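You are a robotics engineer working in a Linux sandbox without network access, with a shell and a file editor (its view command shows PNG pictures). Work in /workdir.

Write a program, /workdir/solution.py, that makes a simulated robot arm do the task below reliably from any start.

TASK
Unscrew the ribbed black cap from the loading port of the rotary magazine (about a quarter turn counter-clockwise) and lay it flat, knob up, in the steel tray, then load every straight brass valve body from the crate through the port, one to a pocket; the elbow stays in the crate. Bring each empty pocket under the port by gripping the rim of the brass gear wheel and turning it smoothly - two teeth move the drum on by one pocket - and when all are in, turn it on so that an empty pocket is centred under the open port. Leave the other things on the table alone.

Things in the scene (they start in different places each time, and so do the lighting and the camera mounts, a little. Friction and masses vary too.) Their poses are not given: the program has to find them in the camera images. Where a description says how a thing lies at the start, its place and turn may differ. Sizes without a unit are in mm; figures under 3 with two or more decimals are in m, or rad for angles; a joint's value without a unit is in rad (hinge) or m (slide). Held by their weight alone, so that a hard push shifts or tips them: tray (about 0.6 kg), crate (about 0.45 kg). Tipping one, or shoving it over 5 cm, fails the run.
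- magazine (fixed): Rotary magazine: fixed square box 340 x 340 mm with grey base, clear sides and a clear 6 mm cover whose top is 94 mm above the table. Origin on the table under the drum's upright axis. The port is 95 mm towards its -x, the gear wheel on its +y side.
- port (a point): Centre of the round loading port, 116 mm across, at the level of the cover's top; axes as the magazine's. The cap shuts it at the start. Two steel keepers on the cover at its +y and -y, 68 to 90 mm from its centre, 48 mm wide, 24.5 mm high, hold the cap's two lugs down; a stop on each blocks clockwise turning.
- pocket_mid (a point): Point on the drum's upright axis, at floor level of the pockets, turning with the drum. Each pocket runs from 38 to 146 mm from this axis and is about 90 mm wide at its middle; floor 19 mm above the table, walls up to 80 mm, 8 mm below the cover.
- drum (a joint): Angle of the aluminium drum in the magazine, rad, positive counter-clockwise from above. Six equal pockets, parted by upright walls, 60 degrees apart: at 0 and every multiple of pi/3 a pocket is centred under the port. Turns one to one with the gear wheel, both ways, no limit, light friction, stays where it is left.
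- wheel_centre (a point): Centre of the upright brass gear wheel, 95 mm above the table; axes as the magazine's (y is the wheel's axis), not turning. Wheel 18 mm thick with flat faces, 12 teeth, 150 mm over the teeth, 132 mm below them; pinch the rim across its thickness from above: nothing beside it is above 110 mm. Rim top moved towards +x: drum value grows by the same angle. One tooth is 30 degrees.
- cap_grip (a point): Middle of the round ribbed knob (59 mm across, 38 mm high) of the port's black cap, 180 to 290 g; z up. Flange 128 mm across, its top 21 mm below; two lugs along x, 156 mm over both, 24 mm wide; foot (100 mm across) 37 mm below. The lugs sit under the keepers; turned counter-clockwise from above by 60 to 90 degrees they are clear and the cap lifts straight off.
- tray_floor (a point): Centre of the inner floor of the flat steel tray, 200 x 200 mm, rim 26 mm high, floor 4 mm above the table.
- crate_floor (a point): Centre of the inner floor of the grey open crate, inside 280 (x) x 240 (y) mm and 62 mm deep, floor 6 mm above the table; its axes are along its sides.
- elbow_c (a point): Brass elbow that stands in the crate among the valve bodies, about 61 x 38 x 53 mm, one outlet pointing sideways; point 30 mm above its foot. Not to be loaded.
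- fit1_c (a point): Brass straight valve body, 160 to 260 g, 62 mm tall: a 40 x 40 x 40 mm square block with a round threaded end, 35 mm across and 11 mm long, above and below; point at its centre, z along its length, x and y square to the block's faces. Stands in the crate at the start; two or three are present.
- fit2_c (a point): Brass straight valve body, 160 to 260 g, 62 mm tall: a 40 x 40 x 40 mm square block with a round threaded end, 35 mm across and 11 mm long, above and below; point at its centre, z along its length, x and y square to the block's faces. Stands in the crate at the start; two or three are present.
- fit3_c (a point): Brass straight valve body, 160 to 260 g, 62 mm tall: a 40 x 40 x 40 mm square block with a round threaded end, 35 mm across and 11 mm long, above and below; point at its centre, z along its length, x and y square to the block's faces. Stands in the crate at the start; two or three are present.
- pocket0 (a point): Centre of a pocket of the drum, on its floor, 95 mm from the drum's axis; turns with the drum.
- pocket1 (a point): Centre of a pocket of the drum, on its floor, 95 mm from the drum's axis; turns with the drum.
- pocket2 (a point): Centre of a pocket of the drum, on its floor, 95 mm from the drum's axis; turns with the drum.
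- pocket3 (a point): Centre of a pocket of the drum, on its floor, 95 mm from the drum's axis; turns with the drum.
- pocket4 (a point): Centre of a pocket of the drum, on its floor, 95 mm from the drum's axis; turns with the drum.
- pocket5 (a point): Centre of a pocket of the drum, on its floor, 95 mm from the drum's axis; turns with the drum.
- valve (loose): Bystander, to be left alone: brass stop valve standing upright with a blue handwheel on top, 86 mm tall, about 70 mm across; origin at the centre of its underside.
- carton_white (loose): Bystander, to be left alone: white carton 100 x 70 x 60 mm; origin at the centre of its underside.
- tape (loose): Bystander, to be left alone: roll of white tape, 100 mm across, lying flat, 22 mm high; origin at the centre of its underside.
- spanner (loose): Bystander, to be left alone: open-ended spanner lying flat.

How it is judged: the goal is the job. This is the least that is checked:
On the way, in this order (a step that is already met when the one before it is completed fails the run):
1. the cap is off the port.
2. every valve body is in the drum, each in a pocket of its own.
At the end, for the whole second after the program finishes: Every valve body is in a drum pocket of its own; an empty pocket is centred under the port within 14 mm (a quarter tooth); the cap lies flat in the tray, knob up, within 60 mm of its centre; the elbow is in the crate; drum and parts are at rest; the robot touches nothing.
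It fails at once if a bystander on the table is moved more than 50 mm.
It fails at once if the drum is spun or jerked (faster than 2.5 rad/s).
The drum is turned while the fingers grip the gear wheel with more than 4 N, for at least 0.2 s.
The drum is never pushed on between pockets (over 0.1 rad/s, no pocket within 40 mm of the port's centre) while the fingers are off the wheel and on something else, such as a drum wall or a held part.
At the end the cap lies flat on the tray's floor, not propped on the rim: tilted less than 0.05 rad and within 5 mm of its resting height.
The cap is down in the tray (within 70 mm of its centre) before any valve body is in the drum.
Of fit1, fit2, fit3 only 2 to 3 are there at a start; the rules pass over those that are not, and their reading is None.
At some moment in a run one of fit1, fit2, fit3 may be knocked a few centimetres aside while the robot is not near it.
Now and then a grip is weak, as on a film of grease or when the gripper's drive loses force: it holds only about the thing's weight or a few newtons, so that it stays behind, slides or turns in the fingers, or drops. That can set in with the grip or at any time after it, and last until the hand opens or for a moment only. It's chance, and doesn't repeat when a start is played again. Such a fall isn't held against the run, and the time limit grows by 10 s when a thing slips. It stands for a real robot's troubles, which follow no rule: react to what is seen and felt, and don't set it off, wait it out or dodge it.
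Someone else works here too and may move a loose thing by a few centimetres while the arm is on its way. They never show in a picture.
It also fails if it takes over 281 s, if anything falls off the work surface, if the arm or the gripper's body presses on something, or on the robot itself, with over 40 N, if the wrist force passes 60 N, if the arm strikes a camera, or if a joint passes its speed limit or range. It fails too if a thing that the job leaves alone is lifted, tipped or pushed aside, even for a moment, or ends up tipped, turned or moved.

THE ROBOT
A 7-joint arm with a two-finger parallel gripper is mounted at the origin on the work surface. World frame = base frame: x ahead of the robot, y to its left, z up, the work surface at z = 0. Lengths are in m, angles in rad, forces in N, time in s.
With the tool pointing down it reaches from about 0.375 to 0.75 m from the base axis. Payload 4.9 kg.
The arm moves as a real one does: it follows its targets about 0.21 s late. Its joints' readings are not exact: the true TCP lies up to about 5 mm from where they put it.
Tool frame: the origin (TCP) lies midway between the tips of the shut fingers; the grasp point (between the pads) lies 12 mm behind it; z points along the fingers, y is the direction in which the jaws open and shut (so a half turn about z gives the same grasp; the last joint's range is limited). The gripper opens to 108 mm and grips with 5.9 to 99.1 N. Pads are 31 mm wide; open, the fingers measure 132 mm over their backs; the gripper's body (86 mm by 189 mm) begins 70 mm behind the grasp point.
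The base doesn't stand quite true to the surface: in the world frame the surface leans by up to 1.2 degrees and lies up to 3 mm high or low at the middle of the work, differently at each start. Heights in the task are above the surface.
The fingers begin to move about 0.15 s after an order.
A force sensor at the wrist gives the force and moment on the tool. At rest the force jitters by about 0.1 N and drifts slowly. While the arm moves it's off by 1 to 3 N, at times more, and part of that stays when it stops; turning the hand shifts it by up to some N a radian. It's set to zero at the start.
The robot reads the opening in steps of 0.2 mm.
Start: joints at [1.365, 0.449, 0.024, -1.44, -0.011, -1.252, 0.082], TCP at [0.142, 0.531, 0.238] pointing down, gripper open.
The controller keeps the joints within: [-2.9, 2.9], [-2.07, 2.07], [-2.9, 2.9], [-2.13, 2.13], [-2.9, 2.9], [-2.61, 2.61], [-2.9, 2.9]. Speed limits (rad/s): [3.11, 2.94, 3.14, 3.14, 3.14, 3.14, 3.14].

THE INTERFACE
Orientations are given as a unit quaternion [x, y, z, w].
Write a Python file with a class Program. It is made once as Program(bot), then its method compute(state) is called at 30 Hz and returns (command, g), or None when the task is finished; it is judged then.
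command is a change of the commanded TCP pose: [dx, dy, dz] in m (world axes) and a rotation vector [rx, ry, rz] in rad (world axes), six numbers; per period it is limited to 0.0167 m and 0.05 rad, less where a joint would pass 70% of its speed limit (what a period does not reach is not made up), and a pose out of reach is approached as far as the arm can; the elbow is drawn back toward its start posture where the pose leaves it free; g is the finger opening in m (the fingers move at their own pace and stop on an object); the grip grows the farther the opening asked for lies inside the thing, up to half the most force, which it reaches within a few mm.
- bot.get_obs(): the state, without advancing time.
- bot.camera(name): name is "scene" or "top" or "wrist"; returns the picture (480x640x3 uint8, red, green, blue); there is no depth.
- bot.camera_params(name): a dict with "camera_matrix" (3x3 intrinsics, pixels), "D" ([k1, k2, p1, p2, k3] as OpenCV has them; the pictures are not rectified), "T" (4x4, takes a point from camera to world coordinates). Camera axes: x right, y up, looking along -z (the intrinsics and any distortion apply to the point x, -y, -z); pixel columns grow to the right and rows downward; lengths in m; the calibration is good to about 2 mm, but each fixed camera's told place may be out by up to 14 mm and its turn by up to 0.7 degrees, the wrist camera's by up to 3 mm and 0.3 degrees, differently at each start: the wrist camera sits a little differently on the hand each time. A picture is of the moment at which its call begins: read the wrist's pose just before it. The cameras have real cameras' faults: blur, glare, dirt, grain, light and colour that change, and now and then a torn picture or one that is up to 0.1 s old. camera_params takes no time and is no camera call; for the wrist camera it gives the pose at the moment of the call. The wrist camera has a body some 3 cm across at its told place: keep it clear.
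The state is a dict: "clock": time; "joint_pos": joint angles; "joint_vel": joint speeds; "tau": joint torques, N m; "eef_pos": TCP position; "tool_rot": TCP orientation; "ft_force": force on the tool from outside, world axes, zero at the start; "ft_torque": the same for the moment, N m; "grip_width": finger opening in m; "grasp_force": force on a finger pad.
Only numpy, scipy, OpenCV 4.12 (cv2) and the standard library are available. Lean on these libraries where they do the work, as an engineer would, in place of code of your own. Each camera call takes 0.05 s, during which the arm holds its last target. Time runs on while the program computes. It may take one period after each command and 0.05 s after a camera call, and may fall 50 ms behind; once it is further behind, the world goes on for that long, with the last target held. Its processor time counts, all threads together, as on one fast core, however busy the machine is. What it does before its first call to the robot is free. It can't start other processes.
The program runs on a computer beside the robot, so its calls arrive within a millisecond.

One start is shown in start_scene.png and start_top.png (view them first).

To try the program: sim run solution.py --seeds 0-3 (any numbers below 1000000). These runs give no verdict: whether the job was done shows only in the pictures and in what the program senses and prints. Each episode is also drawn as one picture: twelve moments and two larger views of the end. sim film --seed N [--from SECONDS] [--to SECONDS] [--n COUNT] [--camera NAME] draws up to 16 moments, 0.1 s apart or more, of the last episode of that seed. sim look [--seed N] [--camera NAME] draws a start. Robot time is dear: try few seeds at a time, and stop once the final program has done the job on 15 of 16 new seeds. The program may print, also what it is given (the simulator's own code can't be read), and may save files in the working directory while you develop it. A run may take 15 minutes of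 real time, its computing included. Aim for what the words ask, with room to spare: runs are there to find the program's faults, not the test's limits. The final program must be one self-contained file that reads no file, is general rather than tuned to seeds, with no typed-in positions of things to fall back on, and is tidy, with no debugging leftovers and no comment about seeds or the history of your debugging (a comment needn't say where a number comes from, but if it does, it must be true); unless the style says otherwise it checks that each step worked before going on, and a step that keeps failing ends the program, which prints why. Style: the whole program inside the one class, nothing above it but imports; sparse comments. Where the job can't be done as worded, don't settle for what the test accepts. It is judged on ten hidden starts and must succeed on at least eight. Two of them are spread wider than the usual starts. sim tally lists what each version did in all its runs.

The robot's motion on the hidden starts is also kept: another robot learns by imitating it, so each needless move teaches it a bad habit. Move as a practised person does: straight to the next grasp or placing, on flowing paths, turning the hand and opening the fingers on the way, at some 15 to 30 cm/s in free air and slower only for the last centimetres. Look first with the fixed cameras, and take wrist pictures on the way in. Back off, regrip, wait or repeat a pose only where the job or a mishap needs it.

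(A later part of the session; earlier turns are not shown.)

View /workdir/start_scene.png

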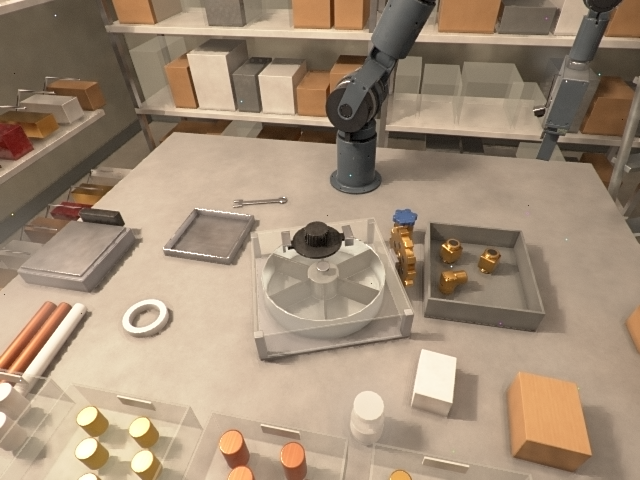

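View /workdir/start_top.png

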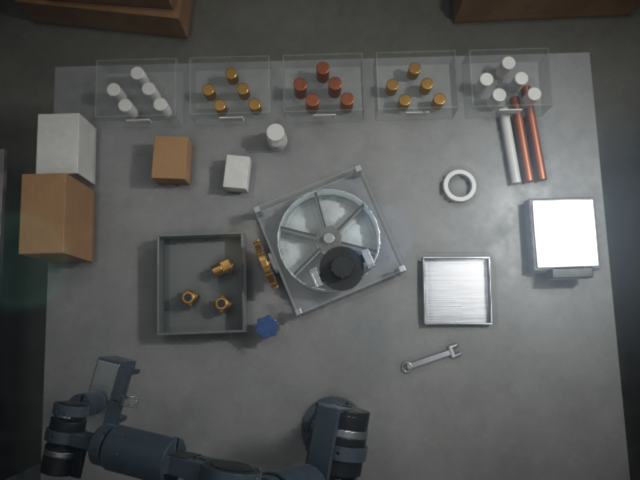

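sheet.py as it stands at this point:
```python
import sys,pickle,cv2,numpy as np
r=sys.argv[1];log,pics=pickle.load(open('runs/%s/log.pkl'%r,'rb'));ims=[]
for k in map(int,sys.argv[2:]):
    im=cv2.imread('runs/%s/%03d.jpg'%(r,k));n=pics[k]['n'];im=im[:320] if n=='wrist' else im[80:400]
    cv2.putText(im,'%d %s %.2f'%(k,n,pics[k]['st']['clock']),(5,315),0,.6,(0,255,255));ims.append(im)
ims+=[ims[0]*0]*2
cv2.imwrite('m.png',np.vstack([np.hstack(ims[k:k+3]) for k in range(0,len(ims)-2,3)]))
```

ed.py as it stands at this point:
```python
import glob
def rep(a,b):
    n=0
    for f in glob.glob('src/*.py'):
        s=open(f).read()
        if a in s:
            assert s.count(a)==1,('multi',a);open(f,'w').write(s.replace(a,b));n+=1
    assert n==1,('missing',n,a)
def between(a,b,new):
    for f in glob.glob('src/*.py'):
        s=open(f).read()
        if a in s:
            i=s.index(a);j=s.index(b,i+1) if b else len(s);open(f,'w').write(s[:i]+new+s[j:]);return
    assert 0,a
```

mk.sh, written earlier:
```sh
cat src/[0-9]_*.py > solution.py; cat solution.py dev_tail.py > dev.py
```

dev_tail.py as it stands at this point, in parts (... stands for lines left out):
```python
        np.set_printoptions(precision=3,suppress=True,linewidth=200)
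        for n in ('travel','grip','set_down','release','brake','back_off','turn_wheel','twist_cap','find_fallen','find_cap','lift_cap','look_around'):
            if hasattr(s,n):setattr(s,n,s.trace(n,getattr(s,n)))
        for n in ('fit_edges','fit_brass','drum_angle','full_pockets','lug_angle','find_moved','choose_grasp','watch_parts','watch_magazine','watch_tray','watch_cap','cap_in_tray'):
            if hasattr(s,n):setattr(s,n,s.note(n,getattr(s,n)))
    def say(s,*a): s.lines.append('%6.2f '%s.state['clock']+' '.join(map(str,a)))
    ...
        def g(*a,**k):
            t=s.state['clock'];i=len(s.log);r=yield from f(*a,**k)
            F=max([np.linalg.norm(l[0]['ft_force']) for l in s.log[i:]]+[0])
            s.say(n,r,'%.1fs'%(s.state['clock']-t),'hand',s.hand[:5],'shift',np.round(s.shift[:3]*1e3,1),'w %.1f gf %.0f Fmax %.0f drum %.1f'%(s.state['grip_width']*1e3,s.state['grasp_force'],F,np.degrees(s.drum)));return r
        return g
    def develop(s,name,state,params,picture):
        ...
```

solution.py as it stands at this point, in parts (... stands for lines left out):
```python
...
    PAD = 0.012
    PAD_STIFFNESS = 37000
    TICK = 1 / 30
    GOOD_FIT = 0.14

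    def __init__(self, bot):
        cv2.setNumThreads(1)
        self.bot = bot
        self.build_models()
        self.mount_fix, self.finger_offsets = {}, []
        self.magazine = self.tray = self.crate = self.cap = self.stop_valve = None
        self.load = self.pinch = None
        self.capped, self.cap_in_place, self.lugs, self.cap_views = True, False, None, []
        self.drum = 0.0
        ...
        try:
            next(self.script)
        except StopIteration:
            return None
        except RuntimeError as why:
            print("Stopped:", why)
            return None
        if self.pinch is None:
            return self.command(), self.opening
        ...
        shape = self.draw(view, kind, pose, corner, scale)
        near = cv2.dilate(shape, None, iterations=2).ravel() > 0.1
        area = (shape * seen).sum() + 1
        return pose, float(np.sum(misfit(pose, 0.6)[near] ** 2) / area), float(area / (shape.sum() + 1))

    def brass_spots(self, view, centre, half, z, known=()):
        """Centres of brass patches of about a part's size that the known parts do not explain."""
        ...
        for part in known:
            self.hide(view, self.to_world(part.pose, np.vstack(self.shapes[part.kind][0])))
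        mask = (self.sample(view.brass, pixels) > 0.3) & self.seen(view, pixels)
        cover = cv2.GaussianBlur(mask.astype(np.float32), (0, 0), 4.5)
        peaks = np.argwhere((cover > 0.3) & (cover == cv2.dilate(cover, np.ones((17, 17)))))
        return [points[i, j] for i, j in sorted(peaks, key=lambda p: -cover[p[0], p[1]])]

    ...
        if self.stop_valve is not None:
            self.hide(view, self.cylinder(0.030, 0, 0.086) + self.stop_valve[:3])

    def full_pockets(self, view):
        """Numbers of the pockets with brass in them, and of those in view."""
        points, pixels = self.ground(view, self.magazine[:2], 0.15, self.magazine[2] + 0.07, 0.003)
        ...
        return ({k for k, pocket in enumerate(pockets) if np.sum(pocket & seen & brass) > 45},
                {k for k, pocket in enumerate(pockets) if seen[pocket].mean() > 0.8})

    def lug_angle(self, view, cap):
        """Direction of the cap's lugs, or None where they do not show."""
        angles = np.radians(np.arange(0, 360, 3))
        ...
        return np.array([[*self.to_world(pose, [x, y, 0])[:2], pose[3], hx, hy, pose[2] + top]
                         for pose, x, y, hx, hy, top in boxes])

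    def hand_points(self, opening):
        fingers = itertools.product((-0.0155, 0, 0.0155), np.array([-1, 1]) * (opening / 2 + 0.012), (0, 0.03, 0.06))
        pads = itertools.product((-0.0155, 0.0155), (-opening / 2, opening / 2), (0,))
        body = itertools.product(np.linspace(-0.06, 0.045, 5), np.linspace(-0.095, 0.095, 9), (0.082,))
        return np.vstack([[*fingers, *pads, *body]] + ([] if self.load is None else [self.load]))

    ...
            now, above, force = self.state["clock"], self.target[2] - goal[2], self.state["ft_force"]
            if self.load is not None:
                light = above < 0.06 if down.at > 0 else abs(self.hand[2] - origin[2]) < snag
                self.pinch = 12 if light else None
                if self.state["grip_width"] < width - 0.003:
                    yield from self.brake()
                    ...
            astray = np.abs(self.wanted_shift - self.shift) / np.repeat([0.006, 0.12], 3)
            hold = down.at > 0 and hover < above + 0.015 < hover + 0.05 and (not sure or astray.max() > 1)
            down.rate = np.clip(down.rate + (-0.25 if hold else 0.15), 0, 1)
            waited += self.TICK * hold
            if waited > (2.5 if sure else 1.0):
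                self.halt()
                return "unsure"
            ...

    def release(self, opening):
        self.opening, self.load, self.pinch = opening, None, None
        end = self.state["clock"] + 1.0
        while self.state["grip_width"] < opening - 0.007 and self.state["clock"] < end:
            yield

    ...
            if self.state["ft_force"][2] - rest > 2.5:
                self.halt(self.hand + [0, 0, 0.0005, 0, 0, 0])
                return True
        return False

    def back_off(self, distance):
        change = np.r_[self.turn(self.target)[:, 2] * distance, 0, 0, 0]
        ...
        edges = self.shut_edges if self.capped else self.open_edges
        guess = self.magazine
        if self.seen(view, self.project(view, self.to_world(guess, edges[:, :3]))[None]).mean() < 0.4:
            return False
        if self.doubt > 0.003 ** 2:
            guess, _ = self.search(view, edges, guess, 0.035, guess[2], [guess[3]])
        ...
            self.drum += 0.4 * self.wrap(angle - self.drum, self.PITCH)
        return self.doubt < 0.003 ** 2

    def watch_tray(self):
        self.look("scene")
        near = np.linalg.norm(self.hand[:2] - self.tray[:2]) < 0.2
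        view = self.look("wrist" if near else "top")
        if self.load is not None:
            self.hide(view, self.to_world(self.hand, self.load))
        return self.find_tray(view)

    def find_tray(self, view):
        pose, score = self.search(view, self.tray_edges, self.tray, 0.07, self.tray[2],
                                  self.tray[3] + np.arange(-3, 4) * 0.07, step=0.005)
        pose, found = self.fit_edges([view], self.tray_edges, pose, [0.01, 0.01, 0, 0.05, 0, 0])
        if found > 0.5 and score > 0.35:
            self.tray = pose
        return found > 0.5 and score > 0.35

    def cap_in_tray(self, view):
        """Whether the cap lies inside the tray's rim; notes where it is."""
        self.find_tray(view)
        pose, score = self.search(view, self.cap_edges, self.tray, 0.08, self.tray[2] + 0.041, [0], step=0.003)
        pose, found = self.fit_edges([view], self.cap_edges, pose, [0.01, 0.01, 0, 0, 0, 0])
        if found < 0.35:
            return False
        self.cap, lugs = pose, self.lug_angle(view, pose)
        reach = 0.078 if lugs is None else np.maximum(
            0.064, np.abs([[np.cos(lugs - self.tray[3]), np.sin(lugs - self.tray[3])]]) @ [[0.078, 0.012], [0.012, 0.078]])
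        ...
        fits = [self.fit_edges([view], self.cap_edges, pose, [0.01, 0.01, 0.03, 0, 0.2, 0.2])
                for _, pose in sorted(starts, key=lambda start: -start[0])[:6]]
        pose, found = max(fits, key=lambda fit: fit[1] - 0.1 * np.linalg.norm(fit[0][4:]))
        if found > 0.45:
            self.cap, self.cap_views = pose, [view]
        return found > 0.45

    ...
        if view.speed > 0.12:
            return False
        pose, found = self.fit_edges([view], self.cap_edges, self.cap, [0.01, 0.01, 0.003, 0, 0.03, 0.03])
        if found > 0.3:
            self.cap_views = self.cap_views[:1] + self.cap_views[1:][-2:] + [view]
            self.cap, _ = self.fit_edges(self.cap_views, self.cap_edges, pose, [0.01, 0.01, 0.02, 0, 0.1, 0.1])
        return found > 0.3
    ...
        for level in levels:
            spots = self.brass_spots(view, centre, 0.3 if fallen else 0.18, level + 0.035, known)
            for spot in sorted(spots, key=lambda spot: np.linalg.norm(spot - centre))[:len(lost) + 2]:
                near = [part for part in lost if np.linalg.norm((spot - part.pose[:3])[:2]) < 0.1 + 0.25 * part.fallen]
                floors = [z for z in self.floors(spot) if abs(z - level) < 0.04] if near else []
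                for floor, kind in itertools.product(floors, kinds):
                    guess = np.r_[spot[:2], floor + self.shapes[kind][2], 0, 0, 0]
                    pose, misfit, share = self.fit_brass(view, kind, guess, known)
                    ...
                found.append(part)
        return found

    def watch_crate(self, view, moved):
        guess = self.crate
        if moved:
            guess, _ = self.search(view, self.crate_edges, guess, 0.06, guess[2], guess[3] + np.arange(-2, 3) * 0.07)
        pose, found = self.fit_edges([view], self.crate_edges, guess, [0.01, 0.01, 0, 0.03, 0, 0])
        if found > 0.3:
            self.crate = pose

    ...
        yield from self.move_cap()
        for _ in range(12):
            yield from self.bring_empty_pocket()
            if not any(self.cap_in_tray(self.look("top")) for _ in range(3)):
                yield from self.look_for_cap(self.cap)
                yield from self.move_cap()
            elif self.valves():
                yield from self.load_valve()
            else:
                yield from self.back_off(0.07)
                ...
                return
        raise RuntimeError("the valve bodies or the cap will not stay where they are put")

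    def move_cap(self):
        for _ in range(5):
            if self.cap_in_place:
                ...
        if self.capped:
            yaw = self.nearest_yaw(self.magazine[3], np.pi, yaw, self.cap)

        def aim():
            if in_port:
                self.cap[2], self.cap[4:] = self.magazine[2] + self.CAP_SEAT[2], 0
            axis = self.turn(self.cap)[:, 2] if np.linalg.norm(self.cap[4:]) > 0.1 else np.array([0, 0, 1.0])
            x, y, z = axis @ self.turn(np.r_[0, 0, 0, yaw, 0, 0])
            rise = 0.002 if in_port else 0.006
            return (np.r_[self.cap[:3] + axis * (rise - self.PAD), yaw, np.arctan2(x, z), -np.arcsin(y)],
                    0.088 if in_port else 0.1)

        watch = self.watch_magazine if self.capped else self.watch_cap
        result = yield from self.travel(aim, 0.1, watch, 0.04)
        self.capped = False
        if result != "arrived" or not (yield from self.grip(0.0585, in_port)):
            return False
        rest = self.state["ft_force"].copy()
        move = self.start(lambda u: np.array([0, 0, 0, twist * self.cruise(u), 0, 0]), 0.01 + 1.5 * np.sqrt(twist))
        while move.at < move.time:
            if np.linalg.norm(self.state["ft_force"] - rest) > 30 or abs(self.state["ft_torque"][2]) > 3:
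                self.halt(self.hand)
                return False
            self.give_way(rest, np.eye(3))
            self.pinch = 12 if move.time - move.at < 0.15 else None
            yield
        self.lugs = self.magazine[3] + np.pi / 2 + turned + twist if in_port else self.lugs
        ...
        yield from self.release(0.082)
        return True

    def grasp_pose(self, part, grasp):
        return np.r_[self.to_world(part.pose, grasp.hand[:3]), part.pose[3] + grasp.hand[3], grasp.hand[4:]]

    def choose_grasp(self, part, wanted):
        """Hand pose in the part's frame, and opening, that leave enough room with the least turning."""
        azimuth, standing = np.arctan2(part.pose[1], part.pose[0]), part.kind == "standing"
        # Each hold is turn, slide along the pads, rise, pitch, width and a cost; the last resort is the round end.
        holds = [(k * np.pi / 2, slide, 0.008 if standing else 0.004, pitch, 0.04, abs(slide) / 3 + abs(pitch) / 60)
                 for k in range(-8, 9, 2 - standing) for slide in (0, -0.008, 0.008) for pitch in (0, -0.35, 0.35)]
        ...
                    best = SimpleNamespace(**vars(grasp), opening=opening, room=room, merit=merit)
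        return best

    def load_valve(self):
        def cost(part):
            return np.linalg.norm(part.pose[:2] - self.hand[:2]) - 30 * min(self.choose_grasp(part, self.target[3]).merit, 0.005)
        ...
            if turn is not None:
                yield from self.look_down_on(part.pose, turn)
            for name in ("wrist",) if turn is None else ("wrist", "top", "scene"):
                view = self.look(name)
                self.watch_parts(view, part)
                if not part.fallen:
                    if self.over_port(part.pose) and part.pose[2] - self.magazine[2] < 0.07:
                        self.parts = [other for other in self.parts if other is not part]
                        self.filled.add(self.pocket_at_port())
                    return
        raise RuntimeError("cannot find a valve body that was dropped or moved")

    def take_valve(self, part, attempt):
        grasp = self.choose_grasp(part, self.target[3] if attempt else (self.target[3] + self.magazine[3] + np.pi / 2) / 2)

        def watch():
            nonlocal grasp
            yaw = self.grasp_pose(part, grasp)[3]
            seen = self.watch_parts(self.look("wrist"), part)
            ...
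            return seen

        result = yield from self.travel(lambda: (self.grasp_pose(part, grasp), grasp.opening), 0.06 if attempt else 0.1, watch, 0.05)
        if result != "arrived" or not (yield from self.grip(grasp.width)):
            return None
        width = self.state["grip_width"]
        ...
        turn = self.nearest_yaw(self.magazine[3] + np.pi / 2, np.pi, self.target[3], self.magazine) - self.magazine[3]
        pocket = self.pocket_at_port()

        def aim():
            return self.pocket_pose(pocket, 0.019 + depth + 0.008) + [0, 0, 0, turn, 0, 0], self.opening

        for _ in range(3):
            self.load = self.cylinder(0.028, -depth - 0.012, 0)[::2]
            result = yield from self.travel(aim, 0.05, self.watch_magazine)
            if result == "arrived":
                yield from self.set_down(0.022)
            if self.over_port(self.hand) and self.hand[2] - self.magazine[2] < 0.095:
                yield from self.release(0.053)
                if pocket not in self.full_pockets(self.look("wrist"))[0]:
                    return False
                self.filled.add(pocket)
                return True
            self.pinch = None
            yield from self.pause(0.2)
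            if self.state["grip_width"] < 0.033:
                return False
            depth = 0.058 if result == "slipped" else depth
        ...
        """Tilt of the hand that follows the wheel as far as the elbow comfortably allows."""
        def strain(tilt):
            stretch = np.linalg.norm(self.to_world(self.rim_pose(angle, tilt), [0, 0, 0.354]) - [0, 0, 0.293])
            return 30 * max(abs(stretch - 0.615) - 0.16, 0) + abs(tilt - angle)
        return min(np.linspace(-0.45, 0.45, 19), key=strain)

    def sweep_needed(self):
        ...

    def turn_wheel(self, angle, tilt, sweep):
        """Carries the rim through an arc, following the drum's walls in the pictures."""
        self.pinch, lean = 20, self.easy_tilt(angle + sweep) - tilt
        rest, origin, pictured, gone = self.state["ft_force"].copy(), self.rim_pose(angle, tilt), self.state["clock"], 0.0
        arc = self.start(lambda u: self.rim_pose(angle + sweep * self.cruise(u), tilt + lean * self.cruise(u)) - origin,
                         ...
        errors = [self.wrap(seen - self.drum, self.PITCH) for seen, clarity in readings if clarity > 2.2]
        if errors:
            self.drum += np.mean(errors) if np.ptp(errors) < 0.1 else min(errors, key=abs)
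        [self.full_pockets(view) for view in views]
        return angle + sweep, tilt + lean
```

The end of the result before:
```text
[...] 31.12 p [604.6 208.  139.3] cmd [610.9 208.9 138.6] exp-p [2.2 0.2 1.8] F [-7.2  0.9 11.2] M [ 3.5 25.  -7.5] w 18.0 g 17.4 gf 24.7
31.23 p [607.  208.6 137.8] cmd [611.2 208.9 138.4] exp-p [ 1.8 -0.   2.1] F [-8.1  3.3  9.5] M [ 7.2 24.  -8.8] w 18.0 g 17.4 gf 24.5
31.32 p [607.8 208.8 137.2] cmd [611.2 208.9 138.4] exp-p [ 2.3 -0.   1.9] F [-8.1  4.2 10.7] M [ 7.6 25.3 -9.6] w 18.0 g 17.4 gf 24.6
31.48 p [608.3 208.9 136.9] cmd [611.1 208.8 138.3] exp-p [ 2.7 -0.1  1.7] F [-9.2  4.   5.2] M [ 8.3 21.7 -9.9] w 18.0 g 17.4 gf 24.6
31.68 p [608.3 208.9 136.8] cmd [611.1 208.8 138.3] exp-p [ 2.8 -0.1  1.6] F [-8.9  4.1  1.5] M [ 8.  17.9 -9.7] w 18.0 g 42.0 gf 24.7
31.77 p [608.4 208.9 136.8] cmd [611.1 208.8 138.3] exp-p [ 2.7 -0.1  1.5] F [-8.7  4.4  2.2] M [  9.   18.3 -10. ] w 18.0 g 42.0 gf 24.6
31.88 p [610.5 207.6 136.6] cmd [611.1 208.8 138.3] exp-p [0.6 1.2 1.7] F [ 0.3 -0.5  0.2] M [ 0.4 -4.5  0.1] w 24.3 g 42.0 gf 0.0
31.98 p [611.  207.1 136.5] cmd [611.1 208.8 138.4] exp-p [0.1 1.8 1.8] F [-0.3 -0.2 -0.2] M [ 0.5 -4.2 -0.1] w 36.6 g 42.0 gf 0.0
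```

```bash
cd /workdir; python3 sheet.py 72910 33 35 37 39 41 38 141 142 145 133 181 180 15 16 17; cp m.png m1.png
cat > rp.py <<'E'
import pickle,cv2,numpy as np
from solution import Program
np.set_printoptions(precision=3,suppress=True,linewidth=200)
class Rp:
    def __init__(s,r):
        s.r=r;s.log,s.pics=pickle.load(open('runs/%s/log.pkl'%r,'rb'));s.P=Program(None)
        for k,p in enumerate(s.pics[:16]):
            if p['n']=='wrist':s.view(k)
    def im(s,k):return cv2.imread('runs/%s/%03d.jpg'%(s.r,k))
    def view(s,k):
        p=s.pics[k];P=s.P;P.mount_fix=p['fix'];P.speed=p['speed'];P.magazine=p['mag'];P.drum=p['drum'];P.state=p['st'];P.hand=P.hand_pose(p['st'])
        return P.develop(p['n'],p['st'],p['p'],np.ascontiguousarray(s.im(k)[...,::-1]))
E
python3 - <<'E'
from rp import *
R=Rp('72910');ims=[]
for k in(141,142,145,133,181,180):
    v=R.view(k);b=cv2.applyColorMap(np.uint8(np.clip((v.brass+.2)/1.2*255,0,255)),cv2.COLORMAP_JET);ims.append(b[:320] if v.name=='wrist' else b[80:400])
cv2.imwrite('m.png',np.vstack([np.hstack(ims[:3]),np.hstack(ims[3:])]))
E
```

View /workdir/m1.png

View /workdir/m.png

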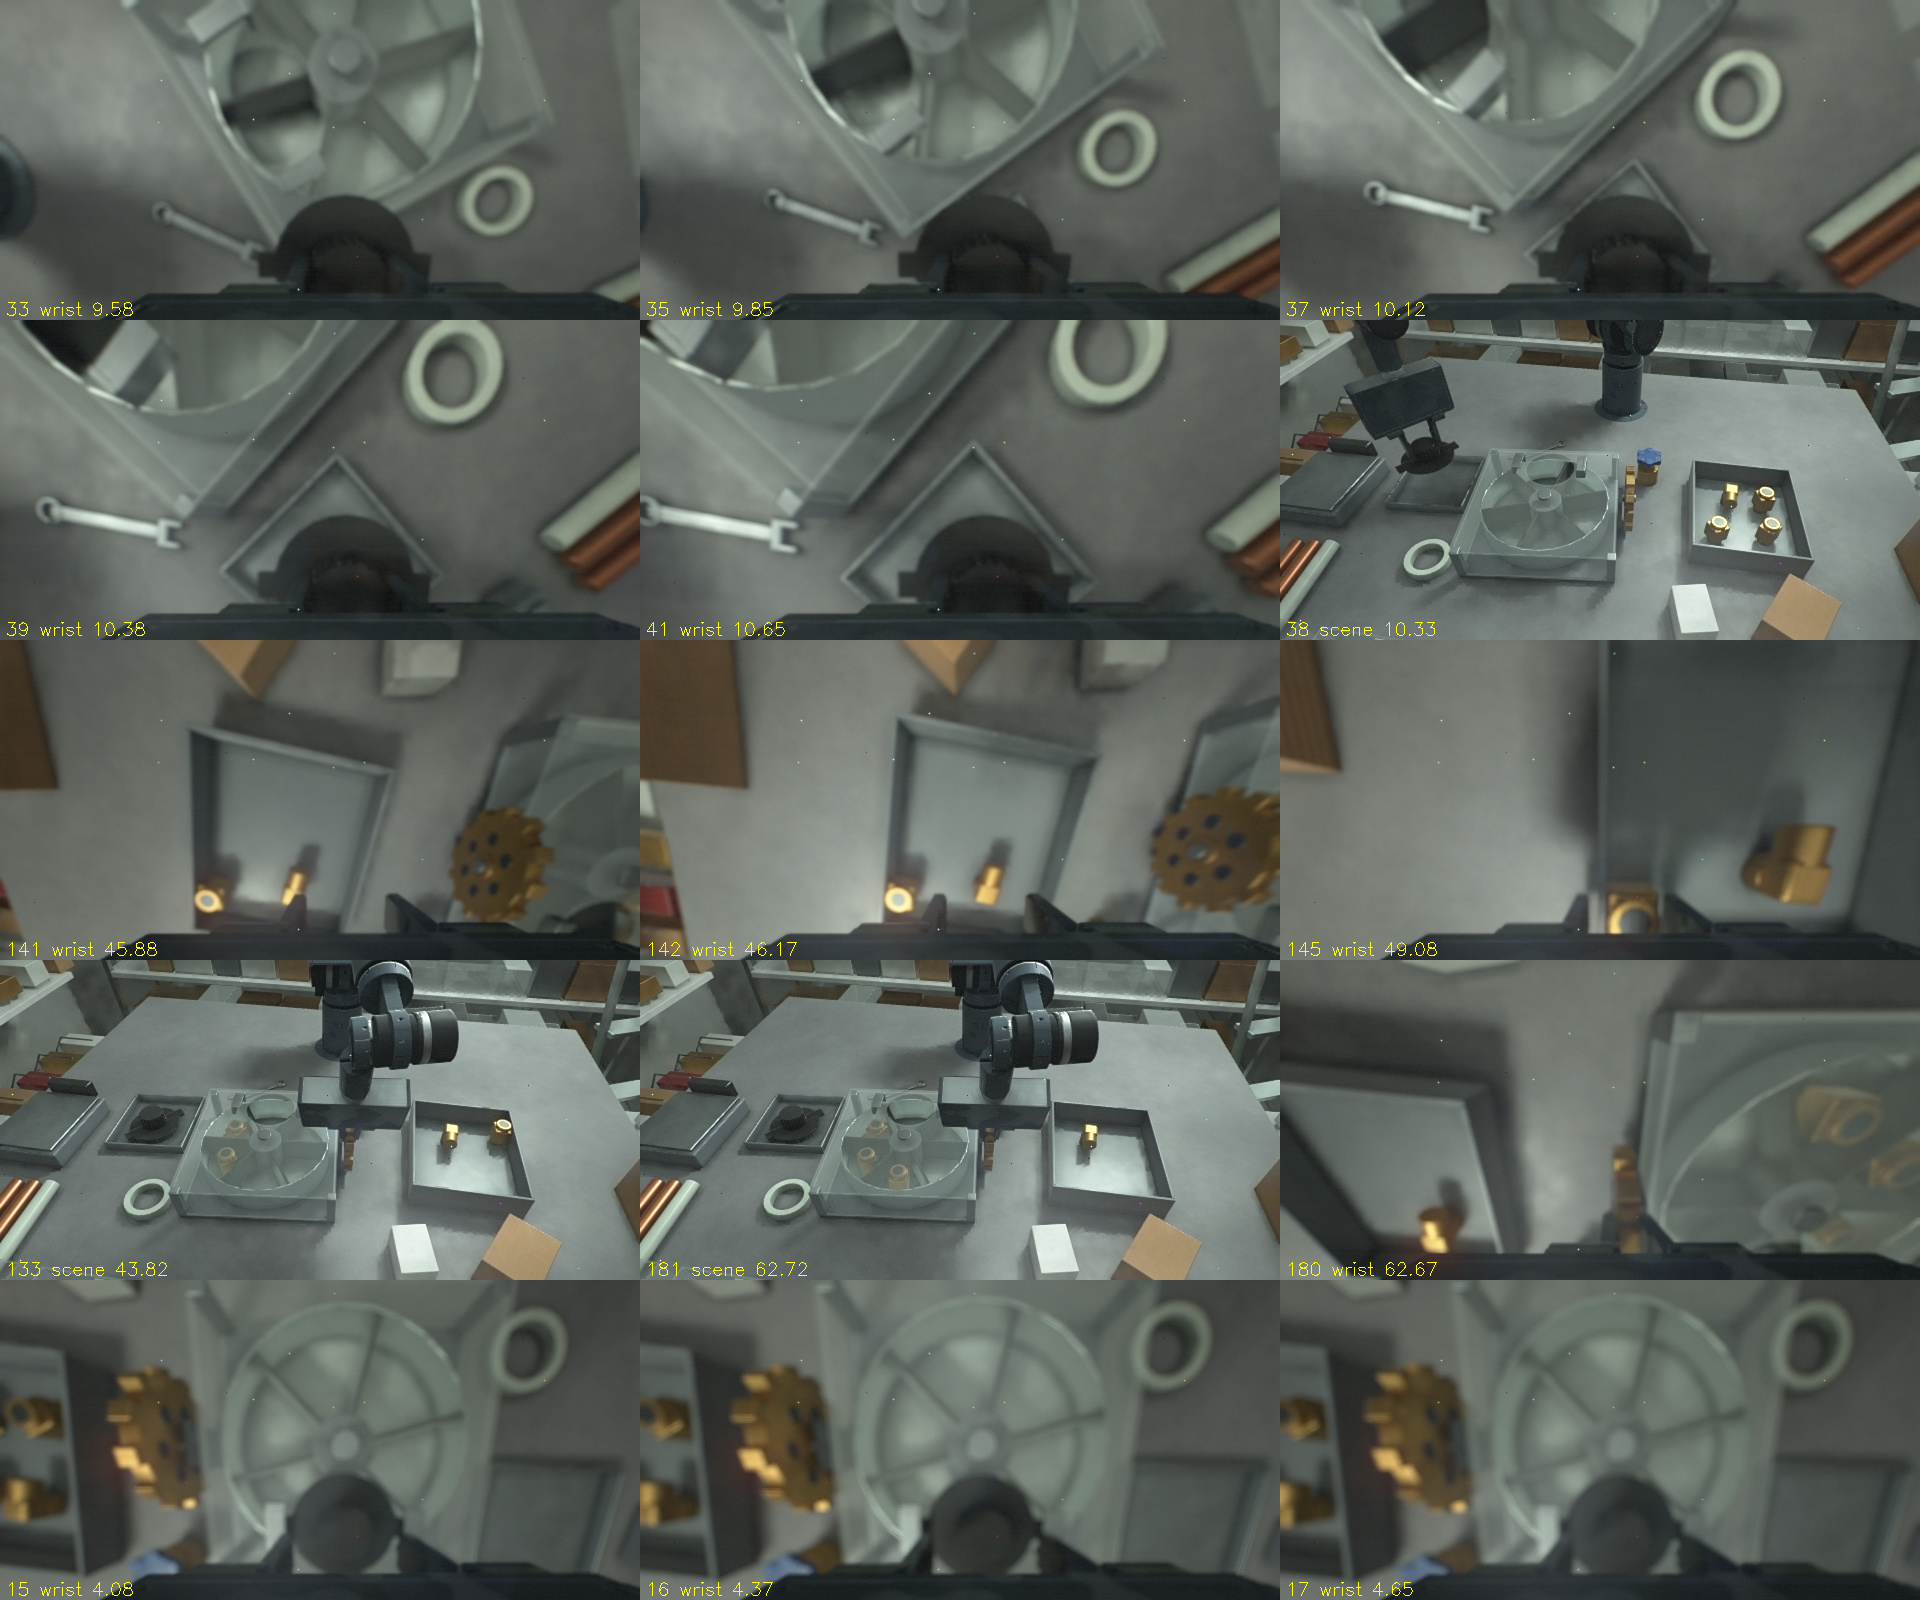

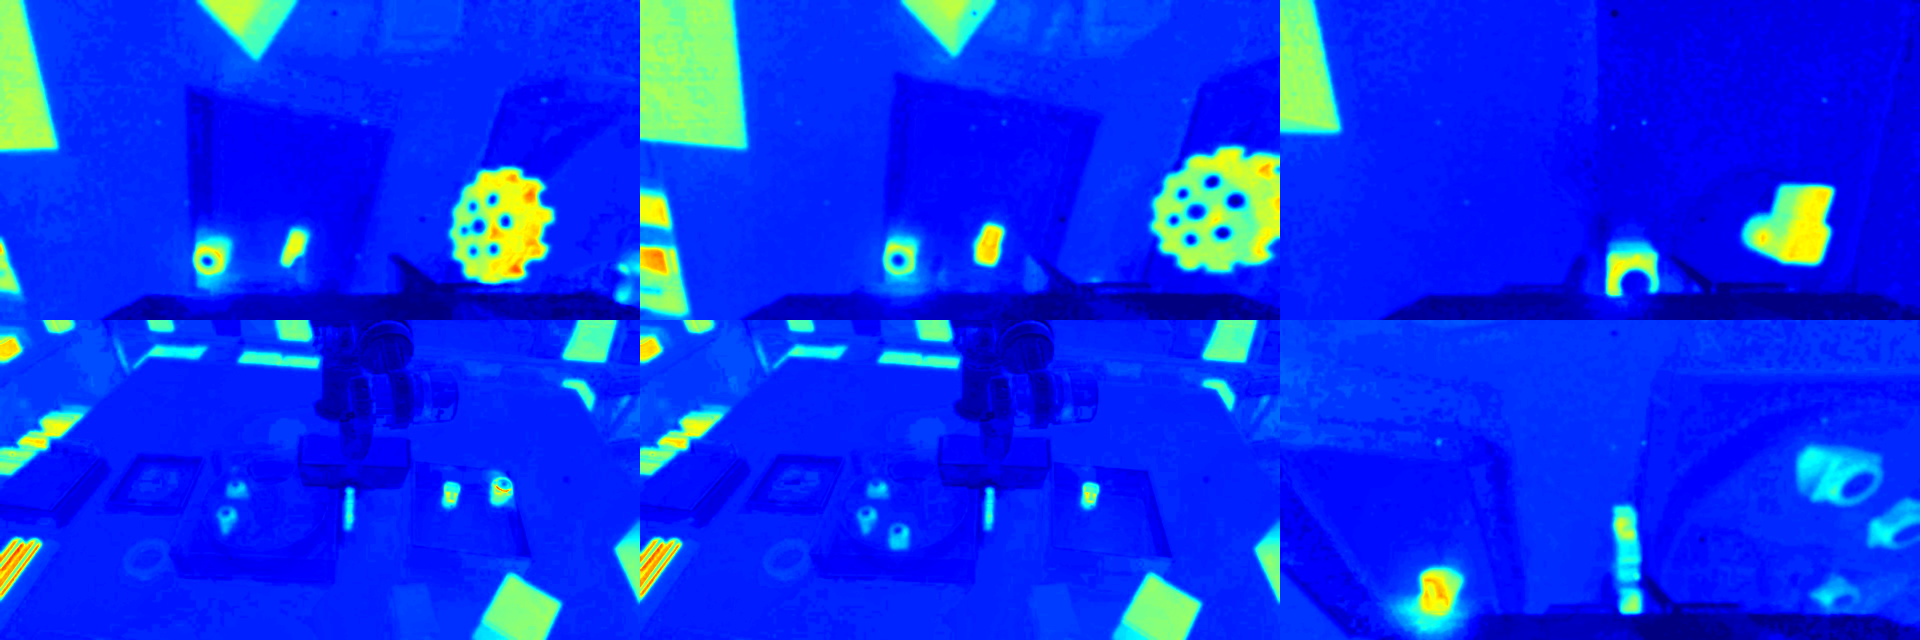

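```bash
cd /workdir; python3 - <<'E'
from ed import *
# bore evidence
rep("""        return pose, float(np.sum(misfit(pose, 0.6)[near] ** 2) / area), float(area / (shape.sum() + 1))
""","""        error = float(np.sum(misfit(pose, 0.6)[near] ** 2) / area)
        return pose, error - 0.07 * (kind == "standing" and self.shows_bore(view, pose)), float(area / (shape.sum() + 1))

    def shows_bore(self, view, pose):
        rings = np.array([self.ring(radius, 0.031, 0, 12)[:, :3] for radius in (0.004, 0.014)])
        pixels = self.project(view, self.to_world(pose, rings))
        bore, wall = self.sample(view.brass, pixels)
        seen = self.seen(view, pixels).all(axis=0)
        return bool(seen.sum() > 4 and np.percentile(wall[seen], 20) - bore[seen].mean() > 0.1)
""")
rep("""        cover = cv2.GaussianBlur(mask.astype(np.float32), (0, 0), 4.5)
""","""        _, labels, stats, _ = cv2.connectedComponentsWithStats(np.uint8(mask))
        mask &= stats[labels, cv2.CC_STAT_AREA] * 0.003 ** 2 < 0.011
        cover = cv2.GaussianBlur(np.float32(mask), (0, 0), 4.5)
""")
between("    def full_pockets","    def lug_angle",'''    def pocket_is_full(self, view):
        """Whether there is brass in the pocket under the port."""
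        pocket = self.pocket_pose(self.pocket_at_port(), 0.06)
        points, pixels = self.ground(view, pocket[:2], 0.06, pocket[2], 0.003)
        inward, aside, _ = self.to_local(pocket, points).transpose(2, 0, 1)
        inside = (np.hypot(inward, aside) < 0.05) & (np.abs(aside) < 0.5 * (0.095 - inward)) & self.seen(view, pixels)
        return bool(np.sum(inside & (self.sample(view.brass, pixels) > 0.2)) > 40)

''')
rep("if pocket not in self.full_pockets(self.look(\"wrist\"))[0]:","if not self.pocket_is_full(self.look(\"wrist\")):")
rep("        [self.full_pockets(view) for view in views]\n","""        if abs(self.wrap(self.drum, self.PITCH)) < 0.2 and self.pocket_is_full(views[1]):
            self.filled.add(self.pocket_at_port())
""")
between("    def watch_tray","    def find_tray",'''    def watch_tray(self):
        return np.linalg.norm(self.hand[:2] - self.tray[:2]) > 0.12 and self.find_tray(self.look("top"))

''')
rep("""        if found < 0.35:
            return False
        self.cap, lugs""","""        if found < 0.35:
            return None
        self.cap, lugs""")
rep("""Whether the cap lies inside the tray's rim; notes where it is.""","""Whether the cap lies inside the tray's rim, or None if it does not show there.""")
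rep("if found > 0.5 and score > 0.35:\n            self.tray = pose\n        return found > 0.5 and score > 0.35","good = found > 0.55 and score > 0.35\n        if good:\n            self.tray = pose\n        return good")
rep("""        if found > 0.3:
            self.crate = pose""","""        if found > 0.45:
            self.crate = pose""")
rep("0.1 + 0.25 * part.fallen]","0.12 + 0.2 * part.fallen]")
rep("""                floors = [z for z in self.floors(spot) if abs(z - level) < 0.04] if near else []
""","""                sight = view.T[:3, 3] - spot
                if not near or (view.name == "wrist" and np.linalg.norm(sight[:2]) > 1.1 * sight[2]):
                    continue
                floors = [z for z in self.floors(spot) if abs(z - level) < 0.04]
""")
rep("""    def watch_crate""","""    def find_strays(self):
        \"\"\"Adds any valve body that still stands in the crate; returns whether there is one.\"\"\"
        view = self.look("top")
        for spot in self.brass_spots(view, self.crate, 0.18, self.crate[2] + 0.045, self.parts):
            pose, misfit, _ = self.fit_brass(view, "standing", np.r_[spot[:2], self.crate[2] + 0.037, 0, 0, 0])
            if self.in_crate(pose) and misfit < 0.04:
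                self.parts.append(self.new_part("standing", pose, 0.01))
        return bool(self.valves())

    def watch_crate""")
# hand sweep, tight grasps
rep("def hand_points(self, opening):","def hand_points(self, opening, shut=None):")
rep("""        pads = itertools.product((-0.0155, 0.0155), (-opening / 2, opening / 2), (0,))
""","""        sweep = np.arange(opening / 2 + 0.006, (shut or opening) / 2, -0.005)
        pads = itertools.product((-0.0155, 0.0155), np.r_[-sweep, sweep], (0,))
""")
between("        # Each hold is turn","    def load_valve",'''        # A hold is a turn, a slide along the pads, a rise and a pitch; the last resort is the round end.
        holds = {0.040: [(k * np.pi / 2, slide, 0.008 if standing else 0.004, pitch) for k in range(-8, 9, 2 - standing)
                         for slide in (0, -0.008, 0.008) for pitch in (0, -0.35, 0.35)]}
        if standing:
            holds[0.035] = [(k * np.pi / 8, slide, 0.034, 0) for k in range(-32, 33) for slide in (0, -0.01, 0.01)]
        boxes, grasps = self.obstacles(part), []
        for width, options in holds.items():
            options = [hold for hold in options
                       if abs(part.pose[3] + hold[0] - azimuth) < 2.5 and abs(part.pose[3] + hold[0] - wanted) < 2.4]
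            hands = [np.r_[0, 0, rise, turn, pitch, 0] for turn, _, rise, pitch in options]
            for hand, hold in zip(hands, options):
                hand[:3] = self.to_world(hand, [hold[1], 0, -self.PAD])
            poses = np.array([self.grasp_pose(part, hand) for hand in hands])
            for slack, cost in ((0.026, 0), (0.015, 0.003), (0.008, 0.006)):
                rooms = self.clearance(poses, self.hand_points(width + slack, width + 0.004), boxes)
                for hand, hold, pose, room in zip(hands, options, poses, rooms):
                    merit = (min(room, 0.009) + 2 * min(room - 0.003, 0) - cost - abs(hold[1]) / 4 - abs(hold[3]) / 60
                             - 0.001 * abs(pose[3] - wanted) - 2 * (0.040 - width))
                    grasps.append(SimpleNamespace(hand=hand, width=width, opening=width + slack, kind=part.kind,
                                                  room=room, merit=merit))
                if max(grasp.merit for grasp in grasps) > 0.006:
                    return max(grasps, key=lambda grasp: grasp.merit)
        return max(grasps, key=lambda grasp: grasp.merit)

''')
rep("""    def grasp_pose(self, part, grasp):
        return np.r_[self.to_world(part.pose, grasp.hand[:3]), part.pose[3] + grasp.hand[3], grasp.hand[4:]]""","""    def grasp_pose(self, part, hand):
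        return np.r_[self.to_world(part.pose, hand[:3]), part.pose[3] + hand[3], hand[4:]]""")
between("        def watch():\n            nonlocal grasp","        if result != \"arrived\" or not (yield from self.grip(grasp.width))",'''        def aim():
            self.narrows = self.crate[2] + 0.068 if grasp.room < 0.005 else None
            return self.grasp_pose(part, grasp.hand), grasp.opening

        def watch():
            nonlocal grasp
            yaw = aim()[0][3]
            seen = self.watch_parts(self.look("wrist"), part)
            pose = aim()[0]
            points = self.hand_points(grasp.opening, grasp.width + 0.004)
            room = self.clearance(pose[None], points, self.obstacles(part))[0]
            if part.kind != grasp.kind or abs(pose[3] - yaw) > 0.4 or room < min(grasp.room, 0.008) - 0.003:
                grasp = self.choose_grasp(part, yaw)
            return seen

        result = yield from self.travel(aim, 0.06 if attempt else 0.1, watch, 0.05)
        self.narrows = None
''')
rep("self.load = self.pinch = None","self.load = self.pinch = self.narrows = None")
rep("""            waited += self.TICK * hold
""","""            if self.narrows and -0.008 < self.target[2] - self.narrows < 0.012:
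                speed = (down.path(down.at / down.time) - down.path((down.at + 0.01) / down.time))[2] / 0.01
                down.rate = min(down.rate, 0.018 / max(speed, 0.018))
            waited += self.TICK * hold
""")
rep("self.pinch = 12 if light else None","self.pinch = self.LIGHT if light else None")
rep("self.pinch = 12 if move.time","self.pinch = self.LIGHT if move.time")
rep("self.pinch, lean = 20,","self.pinch, lean = 12,")
rep("    GOOD_FIT = 0.14\n","    LIGHT = 9\n    GOOD_FIT = 0.14\n")
rep("""        end = self.state["clock"] + 1.0
        while self.state["grip_width"] < opening - 0.007 and self.state["clock"] < end:""","""        end, loose = self.state["clock"] + 1.0, min(self.state["grip_width"] + 0.002, opening - 0.002)
        while self.state["grip_width"] < loose and self.state["clock"] < end:""")
rep("max(abs(stretch - 0.615) - 0.16, 0)","max(abs(stretch - 0.612) - 0.175, 0)")
rep("np.linspace(-0.45, 0.45, 19)","np.linspace(-0.525, 0.525, 43)")
between("            if not any(self.cap_in_tray(","                yield from self.load_valve()",'''            if self.cap_in_doubt():
                yield from self.look_for_cap(self.cap)
                yield from self.move_cap()
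            elif self.valves() or self.find_strays():
''')
rep("""    def move_cap(self):""","""    def cap_in_doubt(self):
        \"\"\"Checks the cap in the top picture, once the arm is out of the way.\"\"\"
        if self.cap_in_place or np.linalg.norm(self.hand[:2] - self.tray[:2]) < 0.3:
            return False
        self.cap_in_place = any(self.cap_in_tray(self.look("top")) for _ in range(3))
        return not self.cap_in_place

    def move_cap(self):""")
rep("""            return None
        self.cap, lugs""","""            return False
        self.cap, lugs""")
rep("""Whether the cap lies inside the tray's rim, or None if it does not show there.""","""Whether the cap, lugs and all, lies inside the tray's rim.""")
between("                view = self.look(name)\n                self.watch_parts(view, part)","        raise RuntimeError(\"cannot find a valve",'''                view = self.look(name)
                self.watch_parts(view, part)
                if part.fallen:
                    inside = turn is not None and name == "wrist" and self.pocket_is_full(view)
                else:
                    inside = self.over_port(part.pose) and part.pose[2] - self.magazine[2] < 0.07
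                if inside:
                    self.parts = [other for other in self.parts if other is not part]
                    self.filled.add(self.pocket_at_port())
                if inside or not part.fallen:
                    return
''')
s=open('dev_tail.py').read()
s=s.replace("'full_pockets'","'pocket_is_full'").replace("s.say(n,r,'%.1fs'","s.say(n,s.fmt(r),'%.1fs'").replace("else len(r) if n=='find_lost' else r)","else len(r) if n=='find_lost' else s.fmt(r))")
s=s.replace("    def say(","    def fmt(s,r): return 'grasp %s open %.0f room %.1f'%(r.hand[:5],r.opening*1e3,r.room*1e3) if hasattr(r,'room') else np.array(r) if isinstance(r,tuple) else r\n    def say(")
open('dev_tail.py','w').write(s)
E
sh mk.sh; OMP_NUM_THREADS=1 python3 t3.py | awk '{print $1,$2,$NF, NF}' | tr '\n' ';'
cat > pl.py <<'E'
import sys,pickle,cv2,numpy as np
log,pics=pickle.load(open('runs/%s/log.pkl'%sys.argv[1],'rb'))
t=np.array([l[0]['clock'] for l in log]);P=np.array([l[0]['eef_pos'] for l in log]);F=np.array([np.linalg.norm(l[0]['ft_force']) for l in log]);W=np.array([l[0]['grip_width'] for l in log])
v=np.r_[0,np.linalg.norm(np.diff(P,axis=0),axis=1)/np.diff(t)]
im=np.full((1100,1800,3),255,np.uint8);X=t/t[-1]*1780+10
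def line(x,y,c):cv2.polylines(im,[np.int32(np.c_[x,y])],0,c,1,16)
for k in range(0,int(t[-1]),5):cv2.putText(im,str(k),(int(k/t[-1]*1780+10),435),0,.5,(0,0,0))
for y in (0,.1,.2,.3):line([0,1800],[420-y*1200]*2,(200,200,200))
line(X,420-v*1200,(200,0,0));line(X,420-P[:,2]*1200,(0,150,0));line(X,420-F*6,(0,0,220));line(X,420-W*1200,(150,150,150))
line(600-P[:,1]*1050,1050-P[:,2]*1050,(0,0,0));line(1500-P[:,1]*520,1050-P[:,0]*520,(0,0,0))
cv2.imwrite('m.png',im)
E
rm -rf runs/*; sim run dev.py --seeds 20-23; for r in runs/*; do echo $r; grep -E 'False|None|unsure|slipped|touched|turn_wheel|take_valve' $r/log.txt | grep -vE '  \. |release|back_off' | cut -c1-200; done
```

```text
seed 20: ran (61.84 s, 0.17 s of it while the program computed)
  peaks (forces smoothed over 0.04 s; joint_speed as a share of its limit): {'wrist_N': 26.12, 'joint_speed': 0.51}
  printed:
    id 49107 t 60.4 filled {0, 1, 2} drum 178.0
seed 21: ran (61.64 s, 0.23 s of it while the program computed)
  peaks (forces smoothed over 0.04 s; joint_speed as a share of its limit): {'wrist_N': 25.46, 'joint_speed': 0.61}; upsets: ['fit1 knocked at 41.8 s']
  printed:
    id 51396 t 60.2 filled {1, 2, 3} drum 240.0
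seed 22: ran (60.19 s, 0.23 s of it while the program computed)
  peaks (forces smoothed over 0.04 s; joint_speed as a share of its limit): {'wrist_N': 23.82, 'joint_speed': 0.62}
  printed:
    id 45041 t 58.7 filled {0, 1, 2} drum 177.5
seed 23: ran (47.03 s, 0.19 s of it while the program computed)
  peaks (forces smoothed over 0.04 s; joint_speed as a share of its limit): {'wrist_N': 29.27, 'joint_speed': 0.62}; upsets: ['fit3 knocked at 34.0 s']
  printed:
    id 48373 t 45.6 filled {0, 1} drum 118.0
seed 20 drawn, picture: /workdir/pics/film_30_20.png
seed 21 drawn, picture: /workdir/pics/film_30_21.png
seed 22 drawn, picture: /workdir/pics/film_30_22.png
seed 23 drawn, picture: /workdir/pics/film_30_23.png
4 run
runs/45041
 16.84 turn_wheel [0.207 0.2  ] 1.2s hand [ 0.593  0.154  0.142 -0.056  0.194] shift [-0.3  0.4 -1.3] w 18.3 gf 13 Fmax 12 drum -0.5
 19.88 take_valve grasp [ 0.     0.    -0.004  0.     0.   ] open 66 room 20.4 2.7s hand [ 0.453  0.284  0.036  0.5   -0.001] shift [-2.8  1.6  0. ] w 39.9 gf 49 Fmax 10 drum -0.5
 20.64 brake None 0.2s hand [ 0.454  0.281  0.103  0.513 -0.003] shift [0. 0. 0.] w 28.1 gf 0 Fmax 3 drum -0.5
 20.64 travel slipped 0.8s hand [ 0.454  0.281  0.103  0.513 -0.003] shift [0. 0. 0.] w 28.1 gf 0 Fmax 9 drum -0.5
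 20.84 put_valve False 1.0s hand [ 0.454  0.278  0.119  0.52  -0.003] shift [0. 0. 0.] w 28.0 gf 0 Fmax 9 drum -0.5
 21.24 look_for_valve None 0.2s hand [0.453 0.276 0.121 0.521 0.   ] shift [0. 0. 0.] w 55.3 gf 0 Fmax 1 drum -0.5
 22.84 take_valve grasp [ 0.     0.    -0.004  0.     0.   ] open 66 room 19.9 1.6s hand [ 0.452  0.283  0.036  0.508 -0.002] shift [ 0.  -0.1  0. ] w 39.8 gf 49 Fmax 10 drum -0.5
 31.91 turn_wheel [0.531 0.425] 2.1s hand [ 0.604  0.154  0.133 -0.04   0.438] shift [-0.9 -0.2 -2. ] w 18.0 gf 16 Fmax 24 drum 58.8
 35.11 take_valve grasp [ 0.     0.    -0.004  0.     0.   ] open 66 room 16.2 2.9s hand [0.545 0.392 0.036 1.086 0.01 ] shift [ 0.   0.1 -0.2] w 39.8 gf 50 Fmax 7 drum 58.8
 44.59 turn_wheel [0.545 0.425] 2.1s hand [ 0.604  0.154  0.133 -0.035  0.439] shift [-1.  -0.7 -2. ] w 18.1 gf 13 Fmax 24 drum 118.5
 48.04 take_valve grasp [ 0.     0.    -0.004  1.571  0.   ] open 66 room 14.7 3.1s hand [0.437 0.402 0.036 1.508 0.011] shift [-0.3  0.7 -0.9] w 39.8 gf 50 Fmax 5 drum 118.5
 57.52 turn_wheel [0.546 0.425] 2.1s hand [ 0.604  0.154  0.133 -0.033  0.439] shift [-0.9 -0.8 -1.8] w 18.1 gf 14 Fmax 22 drum 177.5
runs/48373
 16.07 turn_wheel [-0.17  -0.175] 1.2s hand [ 0.543  0.191  0.156 -0.06  -0.17 ] shift [-0.2  1.1  1. ] w 18.1 gf 16 Fmax 14 drum 3.2
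 16.91 turn_wheel [-0.227 -0.225] 0.8s hand [ 0.541  0.191  0.155 -0.06  -0.224] shift [-0.2  1.1  1.2] w 18.1 gf 17 Fmax 15 drum 0.8
 20.01 take_valve grasp [ 0.     0.    -0.004 -1.571  0.   ] open 66 room 17.4 2.8s hand [ 0.45   0.315  0.045 -0.682 -0.   ] shift [-3.7  2.2  0.1] w 39.8 gf 50 Fmax 14 drum 0.8
 28.91 turn_wheel [0.5 0.5] 2.0s hand [ 0.572  0.189  0.143 -0.06   0.498] shift [-0.2  0.1 -2.7] w 18.1 gf 12 Fmax 24 drum 51.0
 29.93 turn_wheel [0.657 0.5  ] 1.0s hand [ 0.579  0.189  0.14  -0.06   0.504] shift [ 0.2  0.3 -2.3] w 18.1 gf 12 Fmax 23 drum 57.8
 33.61 take_valve grasp [ 0.     0.    -0.004  0.     0.   ] open 66 room 13.6 3.4s hand [0.401 0.423 0.044 1.119 0.009] shift [-7.3  5.2 -0.7] w 40.9 gf 48 Fmax 5 drum 57.8
 43.39 turn_wheel [0.53 0.5 ] 2.1s hand [ 0.571  0.189  0.142 -0.045  0.511] shift [-0.7  1.3 -3.5] w 18.3 gf 16 Fmax 27 drum 111.8
 44.33 turn_wheel [0.674 0.475] 0.9s hand [ 0.578  0.189  0.139 -0.043  0.493] shift [-0.3  1.2 -2.9] w 18.3 gf 15 Fmax 17 drum 118.0
runs/49107
 16.73 turn_wheel [0.247 0.25 ] 1.4s hand [0.543 0.132 0.148 0.39  0.24 ] shift [0.4 0.7 0.3] w 18.1 gf 15 Fmax 18 drum -1.5
 19.79 take_valve grasp [ 0.     0.    -0.004  0.     0.   ] open 66 room 16.7 2.8s hand [ 0.459  0.295  0.037  1.016 -0.001] shift [ 4.   1.8 -3.1] w 39.9 gf 49 Fmax 10 drum -1.5
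 29.56 turn_wheel [0.517 0.525] 2.1s hand [0.552 0.136 0.141 0.394 0.523] shift [ 0.4  0.4 -2. ] w 18.3 gf 16 Fmax 25 drum 55.5
 30.43 turn_wheel [0.596 0.525] 0.9s hand [0.555 0.138 0.14  0.394 0.528] shift [ 0.4  0.4 -2. ] w 18.3 gf 16 Fmax 13 drum 57.5
 34.11 take_valve grasp [ 0.     0.    -0.004  1.571  0.   ] open 66 room 29.3 3.4s hand [ 0.359  0.31   0.039  1.949 -0.001] shift [-1.6  0.9 -1.2] w 39.8 gf 49 Fmax 8 drum 57.5
 43.81 turn_wheel [0.529 0.525] 2.1s hand [0.553 0.137 0.142 0.394 0.522] shift [ 0.5  0.3 -2.2] w 18.3 gf 16 Fmax 24 drum 114.5
 44.71 turn_wheel [0.625 0.525] 0.9s hand [0.557 0.138 0.14  0.394 0.528] shift [ 0.5  0.3 -2.3] w 18.3 gf 16 Fmax 14 drum 117.5
 48.12 take_valve grasp [ 0.     0.    -0.004 -1.571  0.   ] open 66 room 17.8 3.1s hand [ 0.397  0.422  0.039 -0.361 -0.001] shift [ 0.7  0.9 -0.7] w 39.8 gf 50 Fmax 15 drum 117.5
 58.27 turn_wheel [0.518 0.525] 2.1s hand [0.552 0.137 0.144 0.394 0.522] shift [ 0.5  0.3 -1.2] w 18.3 gf 14 Fmax 21 drum 173.5
 59.17 turn_wheel [0.631 0.525] 0.9s hand [0.557 0.138 0.141 0.394 0.527] shift [ 0.5  0.3 -1.2] w 18.3 gf 14 Fmax 10 drum 178.0
runs/51396
 16.56 turn_wheel [0.286 0.275] 1.5s hand [ 0.584  0.105  0.147 -0.085  0.271] shift [-0.7  0.9 -0.8] w 18.1 gf 14 Fmax 13 drum 56.8
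 17.39 turn_wheel [0.343 0.35 ] 0.8s hand [ 0.585  0.105  0.147 -0.084  0.347] shift [-0.9  0.9 -1.3] w 18.1 gf 13 Fmax 24 drum 58.8
 20.81 take_valve grasp [ 0.     0.    -0.004  0.     0.   ] open 66 room 20.0 3.1s hand [ 0.48   0.268  0.041  0.192 -0.001] shift [-2.6 -0.  -0.3] w 39.8 gf 50 Fmax 9 drum 58.8
 30.32 turn_wheel [0.535 0.5  ] 2.1s hand [ 0.592  0.104  0.14  -0.068  0.511] shift [-0.3 -0.6 -2.4] w 18.3 gf 18 Fmax 21 drum 115.5
 31.19 turn_wheel [0.613 0.475] 0.9s hand [ 0.596  0.104  0.138 -0.068  0.493] shift [-0.2 -0.6 -2.2] w 18.3 gf 13 Fmax 13 drum 120.0
 34.62 take_valve grasp [ 0.     0.    -0.004  0.     0.   ] open 66 room 28.2 3.1s hand [0.372 0.237 0.041 0.951 0.01 ] shift [-2.   0.  -0.3] w 39.9 gf 49 Fmax 9 drum 120.0
 44.02 turn_wheel [0.535 0.5  ] 2.1s hand [ 0.592  0.104  0.139 -0.068  0.512] shift [-0.3 -0.6 -2.6] w 18.3 gf 18 Fmax 20 drum 179.1
 47.99 take_valve grasp [-0.008  0.    -0.004  0.     0.   ] open 66 room 4.3 3.7s hand [0.497 0.355 0.039 0.561 0.01 ] shift [ 0.   0.3 -0.5] w 39.8 gf 50 Fmax 4 drum 179.1
 58.04 turn_wheel [0.551 0.5  ] 2.1s hand [ 0.592  0.104  0.139 -0.067  0.513] shift [-0.3 -0.5 -2.4] w 18.3 gf 16 Fmax 20 drum 234.6
 58.94 turn_wheel [0.646 0.475] 0.9s hand [ 0.597  0.104  0.136 -0.067  0.493] shift [-0.1 -0.5 -2. ] w 18.3 gf 14 Fmax 11 drum 240.0
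Traceback (most recent call last):
  File "/workdir/t3.py", line 17, in <module>
    t=time.time()-t;tr=P.tray.copy();P.load=None;P.watch_tray()
                                                 ~~~~~~~~~~~~^^
  File "/workdir/solution.py", line 732, in watch_tray
    return np.linalg.norm(self.hand[:2] - self.tray[:2]) > 0.12 and self.find_tray(self.look("top"))
                          ^^^^^^^^^
AttributeError: 'Program' object has no attribute 'hand'
```

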